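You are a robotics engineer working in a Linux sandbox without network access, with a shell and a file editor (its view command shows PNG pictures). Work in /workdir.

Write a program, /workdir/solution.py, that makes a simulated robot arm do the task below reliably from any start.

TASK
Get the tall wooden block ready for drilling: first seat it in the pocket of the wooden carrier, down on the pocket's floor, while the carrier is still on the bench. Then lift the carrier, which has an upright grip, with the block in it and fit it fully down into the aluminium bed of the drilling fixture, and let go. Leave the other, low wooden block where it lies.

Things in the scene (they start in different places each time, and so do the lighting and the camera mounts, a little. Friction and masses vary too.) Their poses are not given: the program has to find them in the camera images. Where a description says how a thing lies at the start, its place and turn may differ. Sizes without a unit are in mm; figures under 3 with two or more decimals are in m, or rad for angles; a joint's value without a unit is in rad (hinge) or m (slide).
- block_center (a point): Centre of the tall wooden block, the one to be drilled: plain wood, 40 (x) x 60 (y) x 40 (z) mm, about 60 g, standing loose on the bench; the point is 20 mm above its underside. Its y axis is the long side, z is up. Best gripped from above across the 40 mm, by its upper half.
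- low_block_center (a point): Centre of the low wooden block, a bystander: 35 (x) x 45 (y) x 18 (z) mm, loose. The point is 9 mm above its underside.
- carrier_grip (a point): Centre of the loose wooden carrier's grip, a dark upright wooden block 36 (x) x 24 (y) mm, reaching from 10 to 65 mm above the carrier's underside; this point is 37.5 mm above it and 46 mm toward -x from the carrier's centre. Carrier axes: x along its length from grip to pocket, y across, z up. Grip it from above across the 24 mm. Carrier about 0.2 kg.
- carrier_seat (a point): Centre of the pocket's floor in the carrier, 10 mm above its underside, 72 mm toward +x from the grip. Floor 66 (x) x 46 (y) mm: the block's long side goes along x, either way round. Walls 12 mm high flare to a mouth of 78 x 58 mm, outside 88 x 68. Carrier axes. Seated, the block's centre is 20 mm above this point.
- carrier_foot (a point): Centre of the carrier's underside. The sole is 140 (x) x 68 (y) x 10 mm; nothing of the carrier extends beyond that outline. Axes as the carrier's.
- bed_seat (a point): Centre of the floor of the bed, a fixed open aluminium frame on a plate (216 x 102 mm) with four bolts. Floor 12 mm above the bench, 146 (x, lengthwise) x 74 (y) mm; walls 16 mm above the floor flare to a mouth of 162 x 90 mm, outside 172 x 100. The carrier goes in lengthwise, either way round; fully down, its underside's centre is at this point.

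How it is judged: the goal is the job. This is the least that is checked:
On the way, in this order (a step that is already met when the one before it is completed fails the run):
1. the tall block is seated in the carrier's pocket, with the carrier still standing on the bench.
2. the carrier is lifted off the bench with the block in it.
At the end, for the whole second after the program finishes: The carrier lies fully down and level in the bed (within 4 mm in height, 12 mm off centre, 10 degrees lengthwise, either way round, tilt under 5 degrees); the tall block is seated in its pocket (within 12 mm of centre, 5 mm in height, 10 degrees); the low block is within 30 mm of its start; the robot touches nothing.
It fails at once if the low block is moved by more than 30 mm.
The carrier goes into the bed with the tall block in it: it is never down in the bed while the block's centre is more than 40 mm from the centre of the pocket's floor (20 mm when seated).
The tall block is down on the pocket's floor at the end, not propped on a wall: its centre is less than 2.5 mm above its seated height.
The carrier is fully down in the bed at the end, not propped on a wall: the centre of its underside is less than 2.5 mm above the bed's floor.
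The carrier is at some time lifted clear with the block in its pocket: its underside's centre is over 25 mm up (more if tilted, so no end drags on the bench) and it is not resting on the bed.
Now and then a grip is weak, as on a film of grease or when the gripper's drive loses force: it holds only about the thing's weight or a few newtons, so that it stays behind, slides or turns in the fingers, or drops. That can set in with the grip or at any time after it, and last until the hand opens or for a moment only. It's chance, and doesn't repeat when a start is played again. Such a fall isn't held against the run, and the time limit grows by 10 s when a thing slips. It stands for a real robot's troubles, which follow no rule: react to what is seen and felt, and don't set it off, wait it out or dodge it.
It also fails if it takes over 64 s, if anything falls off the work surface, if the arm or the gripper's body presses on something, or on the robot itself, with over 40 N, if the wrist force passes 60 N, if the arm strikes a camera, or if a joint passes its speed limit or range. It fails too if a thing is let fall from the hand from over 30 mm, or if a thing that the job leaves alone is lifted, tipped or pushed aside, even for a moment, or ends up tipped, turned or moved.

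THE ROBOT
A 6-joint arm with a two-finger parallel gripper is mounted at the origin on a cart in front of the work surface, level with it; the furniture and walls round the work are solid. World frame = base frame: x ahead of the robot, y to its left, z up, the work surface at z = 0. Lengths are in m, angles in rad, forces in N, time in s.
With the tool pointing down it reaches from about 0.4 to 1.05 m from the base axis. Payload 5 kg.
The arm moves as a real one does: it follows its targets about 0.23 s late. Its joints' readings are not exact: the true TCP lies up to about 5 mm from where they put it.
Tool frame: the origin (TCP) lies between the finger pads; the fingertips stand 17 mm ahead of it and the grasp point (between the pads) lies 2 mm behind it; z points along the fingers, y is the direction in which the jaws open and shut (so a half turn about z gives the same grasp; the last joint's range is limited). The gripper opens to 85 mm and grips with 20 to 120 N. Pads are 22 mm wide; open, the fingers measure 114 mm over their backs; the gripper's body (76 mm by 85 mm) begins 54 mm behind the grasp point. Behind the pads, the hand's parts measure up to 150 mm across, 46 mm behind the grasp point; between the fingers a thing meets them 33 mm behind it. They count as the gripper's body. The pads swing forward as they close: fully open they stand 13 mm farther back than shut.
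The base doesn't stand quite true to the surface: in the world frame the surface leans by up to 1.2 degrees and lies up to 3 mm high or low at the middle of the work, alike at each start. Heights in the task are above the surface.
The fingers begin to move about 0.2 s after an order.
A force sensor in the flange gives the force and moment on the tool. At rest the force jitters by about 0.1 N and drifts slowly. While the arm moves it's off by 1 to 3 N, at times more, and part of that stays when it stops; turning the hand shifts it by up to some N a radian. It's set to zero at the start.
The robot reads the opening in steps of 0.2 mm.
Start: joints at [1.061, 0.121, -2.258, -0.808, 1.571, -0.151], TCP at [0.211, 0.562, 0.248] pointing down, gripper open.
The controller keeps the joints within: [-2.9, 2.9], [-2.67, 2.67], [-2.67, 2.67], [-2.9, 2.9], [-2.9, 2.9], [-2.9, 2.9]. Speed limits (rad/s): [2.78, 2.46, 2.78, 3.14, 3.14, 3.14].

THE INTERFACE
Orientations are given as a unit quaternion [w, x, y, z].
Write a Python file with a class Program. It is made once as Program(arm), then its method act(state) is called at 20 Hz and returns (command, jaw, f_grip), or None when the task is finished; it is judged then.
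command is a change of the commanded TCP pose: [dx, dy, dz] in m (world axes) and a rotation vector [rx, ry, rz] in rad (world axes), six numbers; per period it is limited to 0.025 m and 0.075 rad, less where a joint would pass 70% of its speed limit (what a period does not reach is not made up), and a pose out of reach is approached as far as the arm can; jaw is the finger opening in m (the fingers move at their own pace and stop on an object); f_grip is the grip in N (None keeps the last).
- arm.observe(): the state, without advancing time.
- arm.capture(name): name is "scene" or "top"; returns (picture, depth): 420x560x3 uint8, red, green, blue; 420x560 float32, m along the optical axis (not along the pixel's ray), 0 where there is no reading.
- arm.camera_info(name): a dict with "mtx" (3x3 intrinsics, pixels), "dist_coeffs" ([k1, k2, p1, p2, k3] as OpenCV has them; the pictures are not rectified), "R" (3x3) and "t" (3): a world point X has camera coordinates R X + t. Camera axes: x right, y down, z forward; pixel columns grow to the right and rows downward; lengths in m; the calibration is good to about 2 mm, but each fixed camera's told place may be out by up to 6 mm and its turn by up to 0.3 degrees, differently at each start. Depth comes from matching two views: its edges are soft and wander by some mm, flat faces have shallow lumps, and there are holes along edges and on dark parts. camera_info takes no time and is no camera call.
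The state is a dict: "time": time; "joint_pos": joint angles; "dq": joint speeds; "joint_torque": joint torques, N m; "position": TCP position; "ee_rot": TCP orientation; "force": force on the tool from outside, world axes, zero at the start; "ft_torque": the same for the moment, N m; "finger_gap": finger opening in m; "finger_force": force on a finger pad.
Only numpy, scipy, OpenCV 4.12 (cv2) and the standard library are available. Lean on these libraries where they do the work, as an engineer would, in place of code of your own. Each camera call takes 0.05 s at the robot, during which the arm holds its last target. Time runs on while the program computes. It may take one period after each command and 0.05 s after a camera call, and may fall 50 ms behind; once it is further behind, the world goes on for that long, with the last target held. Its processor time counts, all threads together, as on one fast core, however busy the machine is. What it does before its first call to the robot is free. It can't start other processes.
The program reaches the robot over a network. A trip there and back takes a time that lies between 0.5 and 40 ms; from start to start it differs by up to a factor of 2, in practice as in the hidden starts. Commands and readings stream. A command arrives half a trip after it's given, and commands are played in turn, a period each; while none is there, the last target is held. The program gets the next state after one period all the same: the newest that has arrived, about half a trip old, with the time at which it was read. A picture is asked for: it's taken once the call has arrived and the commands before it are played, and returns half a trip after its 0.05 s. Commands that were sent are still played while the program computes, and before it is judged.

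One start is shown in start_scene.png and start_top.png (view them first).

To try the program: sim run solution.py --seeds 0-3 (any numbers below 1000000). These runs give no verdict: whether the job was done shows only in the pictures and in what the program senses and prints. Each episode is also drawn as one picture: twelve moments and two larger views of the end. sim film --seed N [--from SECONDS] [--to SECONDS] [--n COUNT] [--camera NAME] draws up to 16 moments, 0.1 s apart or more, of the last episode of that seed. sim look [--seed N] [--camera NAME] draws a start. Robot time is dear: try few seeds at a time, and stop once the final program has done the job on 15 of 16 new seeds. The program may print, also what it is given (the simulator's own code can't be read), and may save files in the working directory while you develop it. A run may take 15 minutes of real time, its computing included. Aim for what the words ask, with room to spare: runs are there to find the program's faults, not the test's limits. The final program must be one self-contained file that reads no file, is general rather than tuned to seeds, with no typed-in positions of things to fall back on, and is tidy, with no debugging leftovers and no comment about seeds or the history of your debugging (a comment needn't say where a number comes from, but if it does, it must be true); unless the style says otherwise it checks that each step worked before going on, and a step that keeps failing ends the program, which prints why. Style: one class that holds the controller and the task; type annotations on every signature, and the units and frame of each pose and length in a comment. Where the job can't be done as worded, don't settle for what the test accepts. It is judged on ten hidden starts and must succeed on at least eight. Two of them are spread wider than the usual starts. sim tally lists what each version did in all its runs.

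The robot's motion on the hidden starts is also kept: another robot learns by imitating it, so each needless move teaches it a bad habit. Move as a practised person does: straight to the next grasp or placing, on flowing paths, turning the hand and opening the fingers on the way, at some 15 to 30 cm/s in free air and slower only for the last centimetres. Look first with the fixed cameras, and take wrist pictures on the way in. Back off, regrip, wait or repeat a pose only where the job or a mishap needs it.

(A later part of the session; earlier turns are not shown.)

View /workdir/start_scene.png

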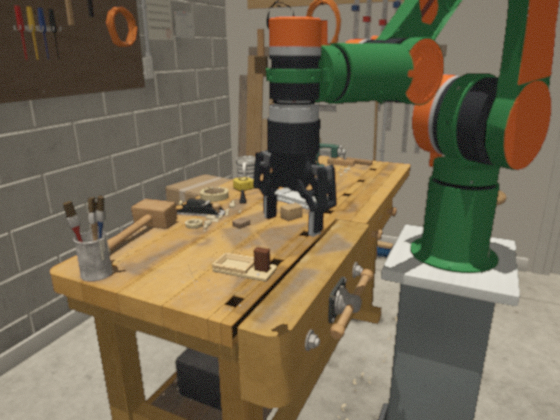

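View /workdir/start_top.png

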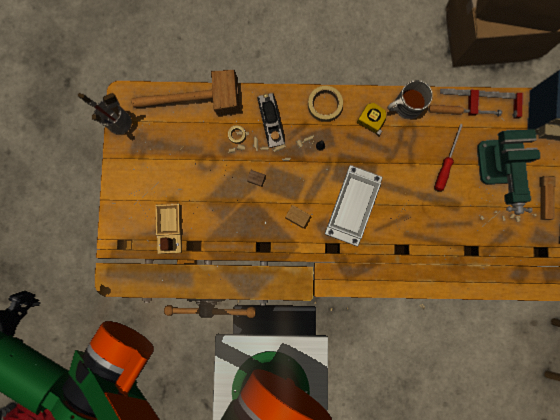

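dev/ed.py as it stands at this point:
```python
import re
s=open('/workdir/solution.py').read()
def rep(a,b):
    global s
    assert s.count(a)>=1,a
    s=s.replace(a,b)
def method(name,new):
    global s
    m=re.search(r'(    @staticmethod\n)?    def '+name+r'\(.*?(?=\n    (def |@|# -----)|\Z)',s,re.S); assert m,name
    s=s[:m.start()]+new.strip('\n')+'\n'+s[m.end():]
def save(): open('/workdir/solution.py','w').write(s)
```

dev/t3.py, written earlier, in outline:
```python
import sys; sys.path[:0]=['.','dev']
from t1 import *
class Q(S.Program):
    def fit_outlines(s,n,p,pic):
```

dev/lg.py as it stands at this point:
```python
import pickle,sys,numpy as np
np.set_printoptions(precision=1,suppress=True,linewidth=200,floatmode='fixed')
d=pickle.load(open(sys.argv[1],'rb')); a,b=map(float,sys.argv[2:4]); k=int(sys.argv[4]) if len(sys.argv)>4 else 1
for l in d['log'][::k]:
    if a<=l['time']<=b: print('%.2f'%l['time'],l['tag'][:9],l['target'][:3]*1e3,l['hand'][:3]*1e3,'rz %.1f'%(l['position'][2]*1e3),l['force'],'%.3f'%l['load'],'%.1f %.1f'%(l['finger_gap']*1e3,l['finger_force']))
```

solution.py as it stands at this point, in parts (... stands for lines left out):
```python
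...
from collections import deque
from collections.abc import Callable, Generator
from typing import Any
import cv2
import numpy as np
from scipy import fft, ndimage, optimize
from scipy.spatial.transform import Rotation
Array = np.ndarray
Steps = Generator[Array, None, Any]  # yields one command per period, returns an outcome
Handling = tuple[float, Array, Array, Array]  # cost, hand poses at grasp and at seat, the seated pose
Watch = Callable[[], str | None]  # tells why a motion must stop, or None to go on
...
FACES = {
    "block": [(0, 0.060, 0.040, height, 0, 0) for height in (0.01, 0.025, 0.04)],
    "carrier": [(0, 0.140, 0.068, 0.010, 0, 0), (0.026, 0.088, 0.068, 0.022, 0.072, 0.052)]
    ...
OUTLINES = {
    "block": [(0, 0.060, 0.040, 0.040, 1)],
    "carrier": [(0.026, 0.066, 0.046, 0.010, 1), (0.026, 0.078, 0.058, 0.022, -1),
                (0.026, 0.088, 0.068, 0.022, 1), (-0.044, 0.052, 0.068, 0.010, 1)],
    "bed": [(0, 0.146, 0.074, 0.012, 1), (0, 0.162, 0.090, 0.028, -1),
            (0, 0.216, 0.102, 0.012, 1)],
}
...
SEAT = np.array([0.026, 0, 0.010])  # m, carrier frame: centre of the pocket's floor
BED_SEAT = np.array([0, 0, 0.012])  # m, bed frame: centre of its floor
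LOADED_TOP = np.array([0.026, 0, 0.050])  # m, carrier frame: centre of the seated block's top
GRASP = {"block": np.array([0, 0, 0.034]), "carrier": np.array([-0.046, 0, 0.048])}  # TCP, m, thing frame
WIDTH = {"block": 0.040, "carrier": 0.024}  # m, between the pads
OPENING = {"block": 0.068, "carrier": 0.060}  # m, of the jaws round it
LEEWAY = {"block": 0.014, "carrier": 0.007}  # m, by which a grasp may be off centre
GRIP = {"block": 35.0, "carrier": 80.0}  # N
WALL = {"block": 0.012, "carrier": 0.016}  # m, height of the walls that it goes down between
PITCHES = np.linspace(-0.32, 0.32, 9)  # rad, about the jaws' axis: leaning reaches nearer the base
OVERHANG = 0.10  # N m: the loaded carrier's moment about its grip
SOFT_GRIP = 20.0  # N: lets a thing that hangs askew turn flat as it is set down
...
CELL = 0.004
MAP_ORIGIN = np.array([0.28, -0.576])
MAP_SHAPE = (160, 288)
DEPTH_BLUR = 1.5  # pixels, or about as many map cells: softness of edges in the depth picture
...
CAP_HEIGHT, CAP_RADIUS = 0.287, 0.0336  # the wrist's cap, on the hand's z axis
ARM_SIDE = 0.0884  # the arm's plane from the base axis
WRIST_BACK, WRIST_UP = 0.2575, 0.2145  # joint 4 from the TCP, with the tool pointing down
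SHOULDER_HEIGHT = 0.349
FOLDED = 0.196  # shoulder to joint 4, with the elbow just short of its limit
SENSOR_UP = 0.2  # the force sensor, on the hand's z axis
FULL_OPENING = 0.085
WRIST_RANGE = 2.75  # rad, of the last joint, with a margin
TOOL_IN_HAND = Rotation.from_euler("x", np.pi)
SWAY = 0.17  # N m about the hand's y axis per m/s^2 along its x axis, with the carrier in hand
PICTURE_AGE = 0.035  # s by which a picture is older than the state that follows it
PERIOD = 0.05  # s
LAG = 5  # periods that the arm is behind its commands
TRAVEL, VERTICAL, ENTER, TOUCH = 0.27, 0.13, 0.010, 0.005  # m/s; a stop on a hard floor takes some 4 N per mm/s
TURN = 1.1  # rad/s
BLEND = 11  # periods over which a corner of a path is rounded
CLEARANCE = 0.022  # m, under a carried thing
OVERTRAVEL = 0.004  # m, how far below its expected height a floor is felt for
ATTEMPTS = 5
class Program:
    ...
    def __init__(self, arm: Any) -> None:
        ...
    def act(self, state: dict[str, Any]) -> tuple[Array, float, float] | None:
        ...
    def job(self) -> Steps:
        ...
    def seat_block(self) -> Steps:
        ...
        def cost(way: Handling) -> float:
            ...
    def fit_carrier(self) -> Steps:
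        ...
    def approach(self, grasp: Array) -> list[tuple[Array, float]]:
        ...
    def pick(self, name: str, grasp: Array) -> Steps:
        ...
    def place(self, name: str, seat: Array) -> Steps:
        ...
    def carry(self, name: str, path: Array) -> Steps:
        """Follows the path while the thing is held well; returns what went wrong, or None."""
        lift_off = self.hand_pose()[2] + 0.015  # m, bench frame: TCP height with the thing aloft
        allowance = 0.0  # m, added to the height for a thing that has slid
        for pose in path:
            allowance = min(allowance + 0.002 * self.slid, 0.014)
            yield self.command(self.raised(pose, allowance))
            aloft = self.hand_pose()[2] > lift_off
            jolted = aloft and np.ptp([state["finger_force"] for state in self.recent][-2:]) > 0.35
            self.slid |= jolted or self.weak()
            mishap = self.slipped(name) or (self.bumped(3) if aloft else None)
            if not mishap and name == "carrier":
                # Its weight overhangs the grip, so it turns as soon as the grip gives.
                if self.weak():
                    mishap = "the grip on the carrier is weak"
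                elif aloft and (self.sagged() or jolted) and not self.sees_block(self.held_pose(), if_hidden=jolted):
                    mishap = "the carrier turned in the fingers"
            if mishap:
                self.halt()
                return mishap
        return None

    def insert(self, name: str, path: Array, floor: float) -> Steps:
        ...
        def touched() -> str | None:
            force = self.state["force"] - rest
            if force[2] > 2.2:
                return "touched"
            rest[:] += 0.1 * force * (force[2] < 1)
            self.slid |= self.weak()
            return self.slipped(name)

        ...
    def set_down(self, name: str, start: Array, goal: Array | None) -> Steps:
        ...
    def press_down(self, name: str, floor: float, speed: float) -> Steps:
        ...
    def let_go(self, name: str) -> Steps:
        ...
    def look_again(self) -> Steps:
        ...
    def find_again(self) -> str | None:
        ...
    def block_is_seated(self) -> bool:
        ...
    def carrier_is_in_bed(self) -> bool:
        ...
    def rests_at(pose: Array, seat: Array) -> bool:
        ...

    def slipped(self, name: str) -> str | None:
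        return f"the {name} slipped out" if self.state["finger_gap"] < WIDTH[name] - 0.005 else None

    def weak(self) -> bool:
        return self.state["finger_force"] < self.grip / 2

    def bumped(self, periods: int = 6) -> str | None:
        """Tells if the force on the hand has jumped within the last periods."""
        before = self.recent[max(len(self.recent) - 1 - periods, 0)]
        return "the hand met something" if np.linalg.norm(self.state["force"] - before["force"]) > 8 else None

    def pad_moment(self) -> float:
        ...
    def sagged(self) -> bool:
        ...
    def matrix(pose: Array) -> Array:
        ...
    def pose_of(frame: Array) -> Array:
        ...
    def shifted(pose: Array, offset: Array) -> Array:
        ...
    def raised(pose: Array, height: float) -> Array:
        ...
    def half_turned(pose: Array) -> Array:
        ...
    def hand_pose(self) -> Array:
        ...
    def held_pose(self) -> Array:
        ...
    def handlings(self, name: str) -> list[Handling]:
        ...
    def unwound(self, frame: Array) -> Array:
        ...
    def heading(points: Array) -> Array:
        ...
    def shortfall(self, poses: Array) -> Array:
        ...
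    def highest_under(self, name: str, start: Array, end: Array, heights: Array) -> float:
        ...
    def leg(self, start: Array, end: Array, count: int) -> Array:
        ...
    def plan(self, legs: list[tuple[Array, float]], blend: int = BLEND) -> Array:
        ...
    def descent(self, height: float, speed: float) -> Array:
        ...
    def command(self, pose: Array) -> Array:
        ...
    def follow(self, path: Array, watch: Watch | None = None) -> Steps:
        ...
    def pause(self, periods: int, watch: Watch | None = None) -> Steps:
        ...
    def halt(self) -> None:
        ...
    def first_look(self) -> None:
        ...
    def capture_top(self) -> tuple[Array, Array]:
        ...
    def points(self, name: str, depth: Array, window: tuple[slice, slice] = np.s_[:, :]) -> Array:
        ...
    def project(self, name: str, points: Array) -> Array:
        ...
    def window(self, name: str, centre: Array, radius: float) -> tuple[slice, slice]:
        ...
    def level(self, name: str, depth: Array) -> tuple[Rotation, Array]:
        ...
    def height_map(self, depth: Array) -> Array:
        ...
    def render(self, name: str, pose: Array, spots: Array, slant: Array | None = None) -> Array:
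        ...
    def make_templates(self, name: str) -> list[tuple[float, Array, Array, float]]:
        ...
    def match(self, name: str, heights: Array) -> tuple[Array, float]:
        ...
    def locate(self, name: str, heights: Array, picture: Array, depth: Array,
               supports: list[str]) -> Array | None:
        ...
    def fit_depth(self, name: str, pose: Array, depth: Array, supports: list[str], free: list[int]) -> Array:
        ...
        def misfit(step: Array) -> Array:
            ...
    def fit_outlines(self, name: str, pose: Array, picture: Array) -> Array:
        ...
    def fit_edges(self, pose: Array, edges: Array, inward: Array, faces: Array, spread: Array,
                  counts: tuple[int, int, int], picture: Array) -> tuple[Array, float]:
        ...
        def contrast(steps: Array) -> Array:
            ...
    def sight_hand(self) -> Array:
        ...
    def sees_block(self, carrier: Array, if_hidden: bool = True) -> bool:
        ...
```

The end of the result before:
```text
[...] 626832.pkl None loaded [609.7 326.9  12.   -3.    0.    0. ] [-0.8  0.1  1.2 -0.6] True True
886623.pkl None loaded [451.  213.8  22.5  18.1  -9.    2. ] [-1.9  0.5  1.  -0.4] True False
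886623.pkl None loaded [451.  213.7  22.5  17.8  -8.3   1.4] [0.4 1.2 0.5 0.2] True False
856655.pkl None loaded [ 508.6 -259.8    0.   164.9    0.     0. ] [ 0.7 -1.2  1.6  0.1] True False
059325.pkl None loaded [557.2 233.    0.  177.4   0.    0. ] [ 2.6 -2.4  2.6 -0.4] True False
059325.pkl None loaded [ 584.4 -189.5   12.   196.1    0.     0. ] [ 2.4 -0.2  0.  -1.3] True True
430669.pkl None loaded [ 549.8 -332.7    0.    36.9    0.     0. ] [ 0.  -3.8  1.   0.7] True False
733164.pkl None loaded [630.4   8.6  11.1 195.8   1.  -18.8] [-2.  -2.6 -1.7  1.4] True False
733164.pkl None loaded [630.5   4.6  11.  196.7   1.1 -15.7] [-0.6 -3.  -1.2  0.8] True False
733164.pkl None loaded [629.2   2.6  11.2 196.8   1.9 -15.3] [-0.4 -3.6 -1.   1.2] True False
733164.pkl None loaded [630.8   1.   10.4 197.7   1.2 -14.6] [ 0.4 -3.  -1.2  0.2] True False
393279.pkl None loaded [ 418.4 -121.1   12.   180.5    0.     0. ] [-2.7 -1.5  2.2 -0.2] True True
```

```bash
cd /workdir; python3 - <<'E'
import sys; sys.path.insert(0,'dev')
from ed import *
rep('jolted = aloft and np.ptp([state["finger_force"] for state in self.recent][-2:]) > 0.35','jolted = aloft and self.jolted()')
rep('''            rest[:] += 0.1 * force * (force[2] < 1)
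            self.slid |= self.weak()
''','''            if force[2] < 1:
                rest[:] += 0.1 * force  # follows the sensor's drift
                self.slid |= self.jolted()
''')
rep('''    def bumped(''','''    def jolted(self) -> bool:
        """Whether the pads' force has just jumped, as it does when a thing shifts between them."""
        return abs(self.recent[-1]["finger_force"] - self.recent[-2]["finger_force"]) > 0.35

    def bumped(''')
save()
E
mv data/r*.pkl data/old
t(){ (cat solution.py dev/wrap.py; echo "FAULT='$1';LEN=$2;GAP=$3"; cat dev/faults.py) > dev/f_$1.py; sim run dev/f_$1.py --seeds $4; }
t car_mid 5 -.0001 20,21;  t car_bed 5 -.0001 22; t block_rim 12 .01 23
```

```text
seed 20: ran (29.08 s, 0.24 s of it while the program computed)
  peaks (forces smoothed over 0.04 s; joint_speed as a share of its limit): {'wrist_N': 24.07, 'joint_speed': 0.42}
  printed:
    0.00 {'bed': [516.9, -214.9, 0.0, 23.1, 0.0, 0.0], 'carrier': [567.3, 121.3, 0.0, 80.1, 0.0, 0.0], 'block': [528.9, -25.0, 0.0, 164.7, 0.0, 0.0]}
    0.00 grasp [-15.   0.]
    4.74 picked block None [ -1.8  -0.  -35.2] err [-3.1 -8.3  7.6]
    10.26 inserted None gap 0.6 ticks 40 weak False err [-2.7 -8.8  7.6] xy [0.1 0.2]
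    10.51 grasp [-100.    0.]
    12.03   sees True 295 -1.2
    12.03 picked carrier None [-46.   0. -48.] err [-3.6 -9.2  7.4]
    12.03 FAULT car_mid
    12.33 carried the grip on the carrier is weak weak True load 0.000..0.000
    14.1 s: the grip on the carrier is weak; looking again.
    16.48 {'bed': [516.9, -214.9, 0.0, 23.1, 0.0, 0.0], 'carrier': [567.8, 121.7, 0.0, 80.6, 0.0, 0.0], 'block': [575.2, 146.5, 13.0, 78.2, 0.0, 0.0]}
    16.48 grasp [-99.   0.]
    19.86   sees True 289 -0.5
    19.86 picked carrier None [-45.9   0.  -48.4] err [-3.6 -9.2  7.8]
    22.32 carried None weak False load 0.057..0.133
    22.39   sees True 174 -3.1
    26.10 inserted None gap -0.7 ticks 73 weak False err [-3.1 -6.8  7.8] xy [-0.   0.1]
    27.40   sees True 164 -4.4
    Done after 27.7 s.
    /workdir/data/r1799217960440556964.pkl
seed 21: ran (36.81 s, 0.17 s of it while the program computed)
  peaks (forces smoothed over 0.04 s; joint_speed as a share of its limit): {'wrist_N': 18.83, 'joint_speed': 0.2}
  printed:
    0.00 {'bed': [460.5, 406.3, 0.0, 161.9, 0.0, 0.0], 'carrier': [584.0, -287.6, 0.0, 163.0, 0.0, 0.0], 'block': [608.3, -90.4, 0.0, 3.6, 0.0, 0.0]}
    0.00 grasp [4. 0.]
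    5.04 picked block None [ -1.2  -0.  -34.7] err [3.3 2.5 6.2]
    6.94 carried None weak True load -0.032..0.026
    10.60 inserted None gap 4.1 ticks 72 weak True err [2.9 2.1 6.2] xy [ 0.4 -0.1]
    10.85 grasp [-17.   0.]
    12.37   sees True 185 1.2
    12.37 picked carrier None [-45.4  -0.  -47.8] err [2.5 1.7 5.5]
    14.53 FAULT car_mid
    14.78 carried the grip on the carrier is weak weak True load 0.062..0.119
    22.3 s: the grip on the carrier is weak; looking again.
    24.73 {'bed': [460.5, 406.3, 0.0, 161.9, 0.0, 0.0], 'carrier': [508.5, 158.5, 0.0, 162.2, 0.0, 0.0], 'block': [482.8, 167.3, 10.2, 161.3, 0.0, 0.0]}
    24.73 grasp [-18.   0.]
    28.11   sees True 356 -1.3
    28.11 picked carrier None [-47.4   0.  -47.9] err [4.7 2.6 7.2]
    30.32 carried None weak False load 0.055..0.110
    30.38   sees True 690 1.4
    33.89 inserted None gap -0.6 ticks 69 weak False err [5.2 1.5 7.2] xy [-0.6 -0.3]
    35.19   sees True 637 3.2
    Done after 35.5 s.
    /workdir/data/r1799217964807875348.pkl
seed 20 drawn, picture: /workdir/pics/film_41_20.png
seed 21 drawn, picture: /workdir/pics/film_41_21.png
2 run
seed 22: ran (45.82 s, 0.33 s of it while the program computed)
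  peaks (forces smoothed over 0.04 s; joint_speed as a share of its limit): {'wrist_N': 28.3, 'joint_speed': 0.27}
  printed:
    0.00 {'bed': [399.0, -358.6, 0.0, 15.4, 0.0, 0.0], 'carrier': [596.1, 351.0, 0.0, 338.2, 0.0, 0.0], 'block': [420.4, -118.2, 0.0, 149.0, 0.0, 0.0]}
    0.00 grasp [-31.   5.]
    5.04 picked block None [  3.    0.  -34.7] err [-2.9 -3.6  0.6]
    10.67 inserted None gap -1.8 ticks 50 weak False err [-0.7 -5.6  0.6] xy [0.1 0.1]
    10.92 grasp [-22.   0.]
    12.53   sees True 194 0.2
    12.53 picked carrier None [ 43.9   0.  -49.3] err [ 0.9 -5.2  1.4]
    16.00 FAULT car_bed
    16.25 carried the grip on the carrier is weak weak True load 0.077..0.109
    21.6 s: the grip on the carrier is weak; looking again.
    23.75 {'bed': [399.0, -358.6, 0.0, 15.4, 0.0, 0.0], 'carrier': [399.2, -358.1, 16.6, 15.0, -0.4, -5.8], 'block': [424.4, -351.6, 25.7, 15.3, -0.4, -5.8]}
    23.75 grasp [15. -0.]
    27.04   sees True 145 -8.0
    27.04 picked carrier None [ 45.2   0.  -49.3] err [-4.7 -4.1  1.6]
    28.46 carried None weak False load 0.085..0.115
    28.52   sees True 113 -10.2
    31.79 inserted the carrier stopped 5 mm above its seat gap 5.2 ticks 64 weak False err [-4.7 -3.6  1.6] xy [0.  0.1]
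    32.0 s: the carrier stopped 5 mm above its seat; looking again.
    34.14 {'bed': [399.0, -358.6, 0.0, 15.4, 0.0, 0.0], 'carrier': [399.3, -359.9, 16.6, 15.6, 1.0, -5.1], 'block': [423.9, -353.1, 24.4, 15.8, 1.0, -5.1]}
    34.14 grasp [16.  1.]
    37.50   sees True 141 -8.5
    37.50 picked carrier None [ 45.4   0.  -49.2] err [-4.3 -4.1  0.8]
    38.92 carried None weak False load 0.103..0.138
    38.98   sees True 121 -10.1
    41.85 inserted the carrier stopped 8 mm above its seat gap 7.5 ticks 56 weak False err [-4.8 -3.7  0.8] xy [-0.2  0.4]
    42.1 s: the carrier stopped 8 mm above its seat; looking again.
    44.20 {'bed': [399.0, -358.6, 0.0, 15.4, 0.0, 0.0], 'carrier': [398.6, -358.8, 15.9, 14.7, 1.9, -4.2], 'block': [423.0, -352.9, 23.5, 13.9, 1.9, -4.2]}
    Done after 44.2 s.
    /workdir/data/r1799218008064165227.pkl
seed 22 drawn, picture: /workdir/pics/film_42_22.png
1 run
seed 23: ran (26.69 s, 0.15 s of it while the program computed)
  peaks (forces smoothed over 0.04 s; joint_speed as a share of its limit): {'wrist_N': 17.87, 'joint_speed': 0.37}
  printed:
    0.00 {'bed': [522.7, 328.9, 0.0, 166.9, 0.0, 0.0], 'carrier': [622.9, -239.5, 0.0, 248.8, 0.0, 0.0], 'block': [532.9, 87.2, 0.0, 113.4, 0.0, 0.0]}
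    0.00 grasp [113.   0.]
    4.33 picked block None [  1.2   0.  -34.2] err [ 1.5 -4.5  0.9]
    6.62 FAULT block_rim
    7.58 carried the block slipped out weak True load -0.072..0.069
    8.1 s: the block slipped out; looking again.
    10.53 {'bed': [522.7, 328.9, 0.0, 166.9, 0.0, 0.0], 'carrier': [622.5, -240.1, 0.0, 249.0, 0.0, 0.0], 'block': [611.1, -260.5, 11.1, 248.2, 0.0, 0.0]}
    10.53 grasp [69.  0.]
    14.40   sees True 137 -4.0
    14.40 picked carrier None [-46.2  -0.  -48.5] err [-1.6 -5.   0.8]
    15.42   sees True 103 -6.5
    15.53   sees True 122 -10.4
    17.75 carried None weak True load 0.043..0.112
    17.81   sees True 396 -6.3
    23.77 inserted None gap 8.8 ticks 118 weak True err [ 2.8 -5.5  0.8] xy [0.3 0.1]
    25.07   sees True 550 0.8
    Done after 25.4 s.
    /workdir/data/r1799218038133894525.pkl
seed 23 drawn, picture: /workdir/pics/film_43_23.png
1 run
```

```bash
cd /workdir; cat > dev/t7.py <<'E'
import sys; sys.path[:0]=['.','dev']
from t3 import *
d,G=looks(sys.argv[1]); p=Q(Arm(d)); p.out=[]; p.state=d['state']; p.first_look(); T=[];U=[]
def hv(g):
    d['top']=g; pic,dep=p.capture_top(); w=p.window('top',p.things['bed'][:3],.15); z=p.points('top',dep,w)[...,2]; return cv2.resize(cv2.applyColorMap(np.nan_to_num(np.clip((z+.01)/.09*255,0,255)).astype(np.uint8),cv2.COLORMAP_TURBO),(440,440),interpolation=0)
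T.append(tile(p,'bed',p.things['bed'],p.pic,5,44)); U.append(hv(d['top']))
for g in G:
    d['top']=g; p.find_again(); T.append(tile(p,'loaded',p.things['carrier'],p.pic,5,44)); U.append(hv(g)); print(p.things['carrier']*K)
cv2.imwrite('dev/a.png',np.vstack([np.hstack(T),np.hstack(U)]))
E
python3 dev/t7.py data/r1799218008064165227.pkl; python3 dev/lg.py data/r1799218008064165227.pkl 39.6 42 2
```

View /workdir/dev/a.png

```text
[ 399.2 -358.1   16.6   15.    -0.4   -5.8]
[ 399.3 -359.9   16.6   15.6    1.    -5.1]
[ 398.6 -358.8   15.9   14.7    1.9   -4.2]
39.60 insert ca [ 355.2 -370.7   75.4] [ 355.1 -370.5   78.1] rz 83.1 [-1.3  1.6 -1.4] 0.110 23.0 76.8
39.70 insert ca [ 355.2 -370.7   74.4] [ 355.1 -370.6   77.1] rz 82.2 [-1.1  2.5 -2.4] 0.113 23.0 76.8
39.80 insert ca [ 355.2 -370.7   73.4] [ 355.2 -370.7   76.4] rz 81.4 [-1.6  1.9 -2.5] 0.123 23.0 76.8
39.90 insert ca [ 355.2 -370.7   72.5] [ 355.2 -370.7   75.5] rz 80.5 [-0.9  1.5 -2.6] 0.125 23.0 76.8
40.00 insert ca [ 355.2 -370.7   71.5] [ 355.2 -370.7   74.5] rz 79.5 [-0.9  1.3 -2.3] 0.112 23.0 76.8
40.10 insert ca [ 355.2 -370.7   70.5] [ 355.2 -370.7   73.4] rz 78.5 [-0.9  1.5 -1.9] 0.094 23.0 76.8
40.20 insert ca [ 355.2 -370.7   69.5] [ 355.2 -370.7   72.4] rz 77.5 [-0.1  1.5 -2.3] 0.087 23.0 76.8
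40.30 insert ca [ 355.2 -370.7   68.6] [ 355.2 -370.7   71.5] rz 76.5 [-0.0  1.7 -2.1] 0.089 23.0 76.8
40.40 insert ca [ 355.2 -370.7   67.6] [ 355.2 -370.7   70.5] rz 75.6 [-0.3  1.7 -1.8] 0.088 23.0 76.8
40.50 insert ca [ 355.2 -370.7   66.6] [ 355.2 -370.7   69.5] rz 74.6 [-0.1  1.6 -2.3] 0.082 23.0 76.8
40.60 insert ca [ 355.2 -370.7   69.0] [ 355.3 -370.8   68.7] rz 73.7 [0.8 4.1 7.3] 0.031 23.0 76.2
40.70 insert ca [ 355.2 -370.7   70.5] [ 355.7 -371.2   68.3] rz 73.4 [ 0.0  6.3 18.1] -0.009 23.0 75.6
40.80 insert ca [ 355.2 -370.7   70.5] [ 355.8 -371.3   68.4] rz 73.4 [ 0.3  1.0 10.1] 0.098 23.0 74.7
40.90 insert ca [ 355.2 -370.7   70.5] [ 355.7 -371.2   68.8] rz 73.8 [-0.2  1.3 -1.0] 0.260 23.0 76.5
41.00 insert ca [ 355.2 -370.7   70.5] [ 355.9 -371.5   70.0] rz 75.0 [-0.5  2.3 -2.4] 0.222 23.0 77.1
41.10 insert ca [ 355.2 -370.7   70.5] [ 356.0 -371.6   70.9] rz 76.0 [-0.9  1.8 -2.4] 0.130 23.0 77.1
41.20 insert ca [ 355.2 -370.7   70.4] [ 355.6 -371.1   70.9] rz 75.9 [-0.5  1.8 -2.8] 0.124 23.0 77.1
41.30 insert ca [ 355.2 -370.7   70.0] [ 355.4 -370.8   70.6] rz 75.7 [-0.7  1.9 -2.0] 0.112 23.0 77.1
41.40 insert ca [ 355.2 -370.7   69.5] [ 355.4 -370.7   70.6] rz 75.6 [-0.6  1.4 -1.6] 0.106 23.0 77.2
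41.50 insert ca [ 355.2 -370.7   69.0] [ 355.4 -370.7   70.6] rz 75.6 [-0.8  1.6 -1.9] 0.101 23.0 77.2
41.60 insert ca [ 355.2 -370.7   68.5] [ 355.4 -370.7   70.4] rz 75.5 [-0.3  1.2 -2.2] 0.096 23.0 77.2
41.70 insert ca [ 355.2 -370.7   68.0] [ 355.2 -370.6   69.8] rz 74.9 [ 0.1  1.2 -2.2] 0.089 23.0 77.2
41.80 insert ca [ 355.2 -370.7   67.6] [ 355.0 -370.3   68.9] rz 74.0 [0.4 1.8 1.2] 0.046 23.0 76.9
41.90 release [ 355.2 -370.7   69.0] [ 355.1 -370.3   68.6] rz 73.6 [ 1.9  4.3 11.5] -0.141 23.0 76.1
42.00 release [ 355.2 -370.7   69.0] [ 355.1 -370.3   68.5] rz 73.5 [ 2.3  6.5 16.6] -0.354 23.0 75.7
```

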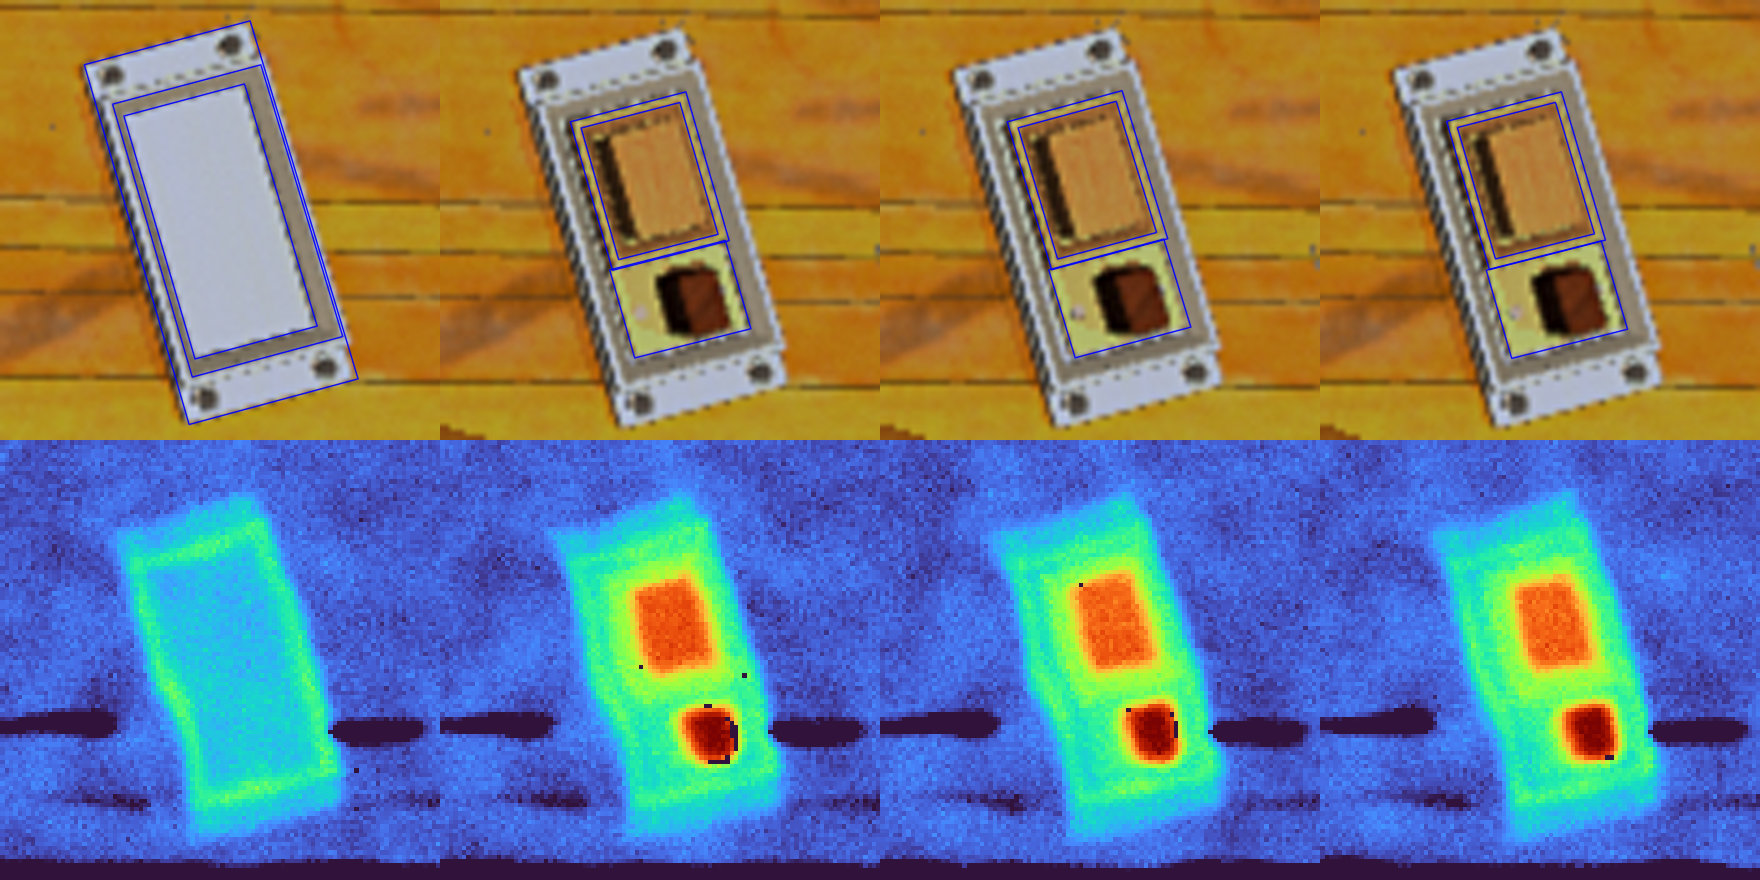

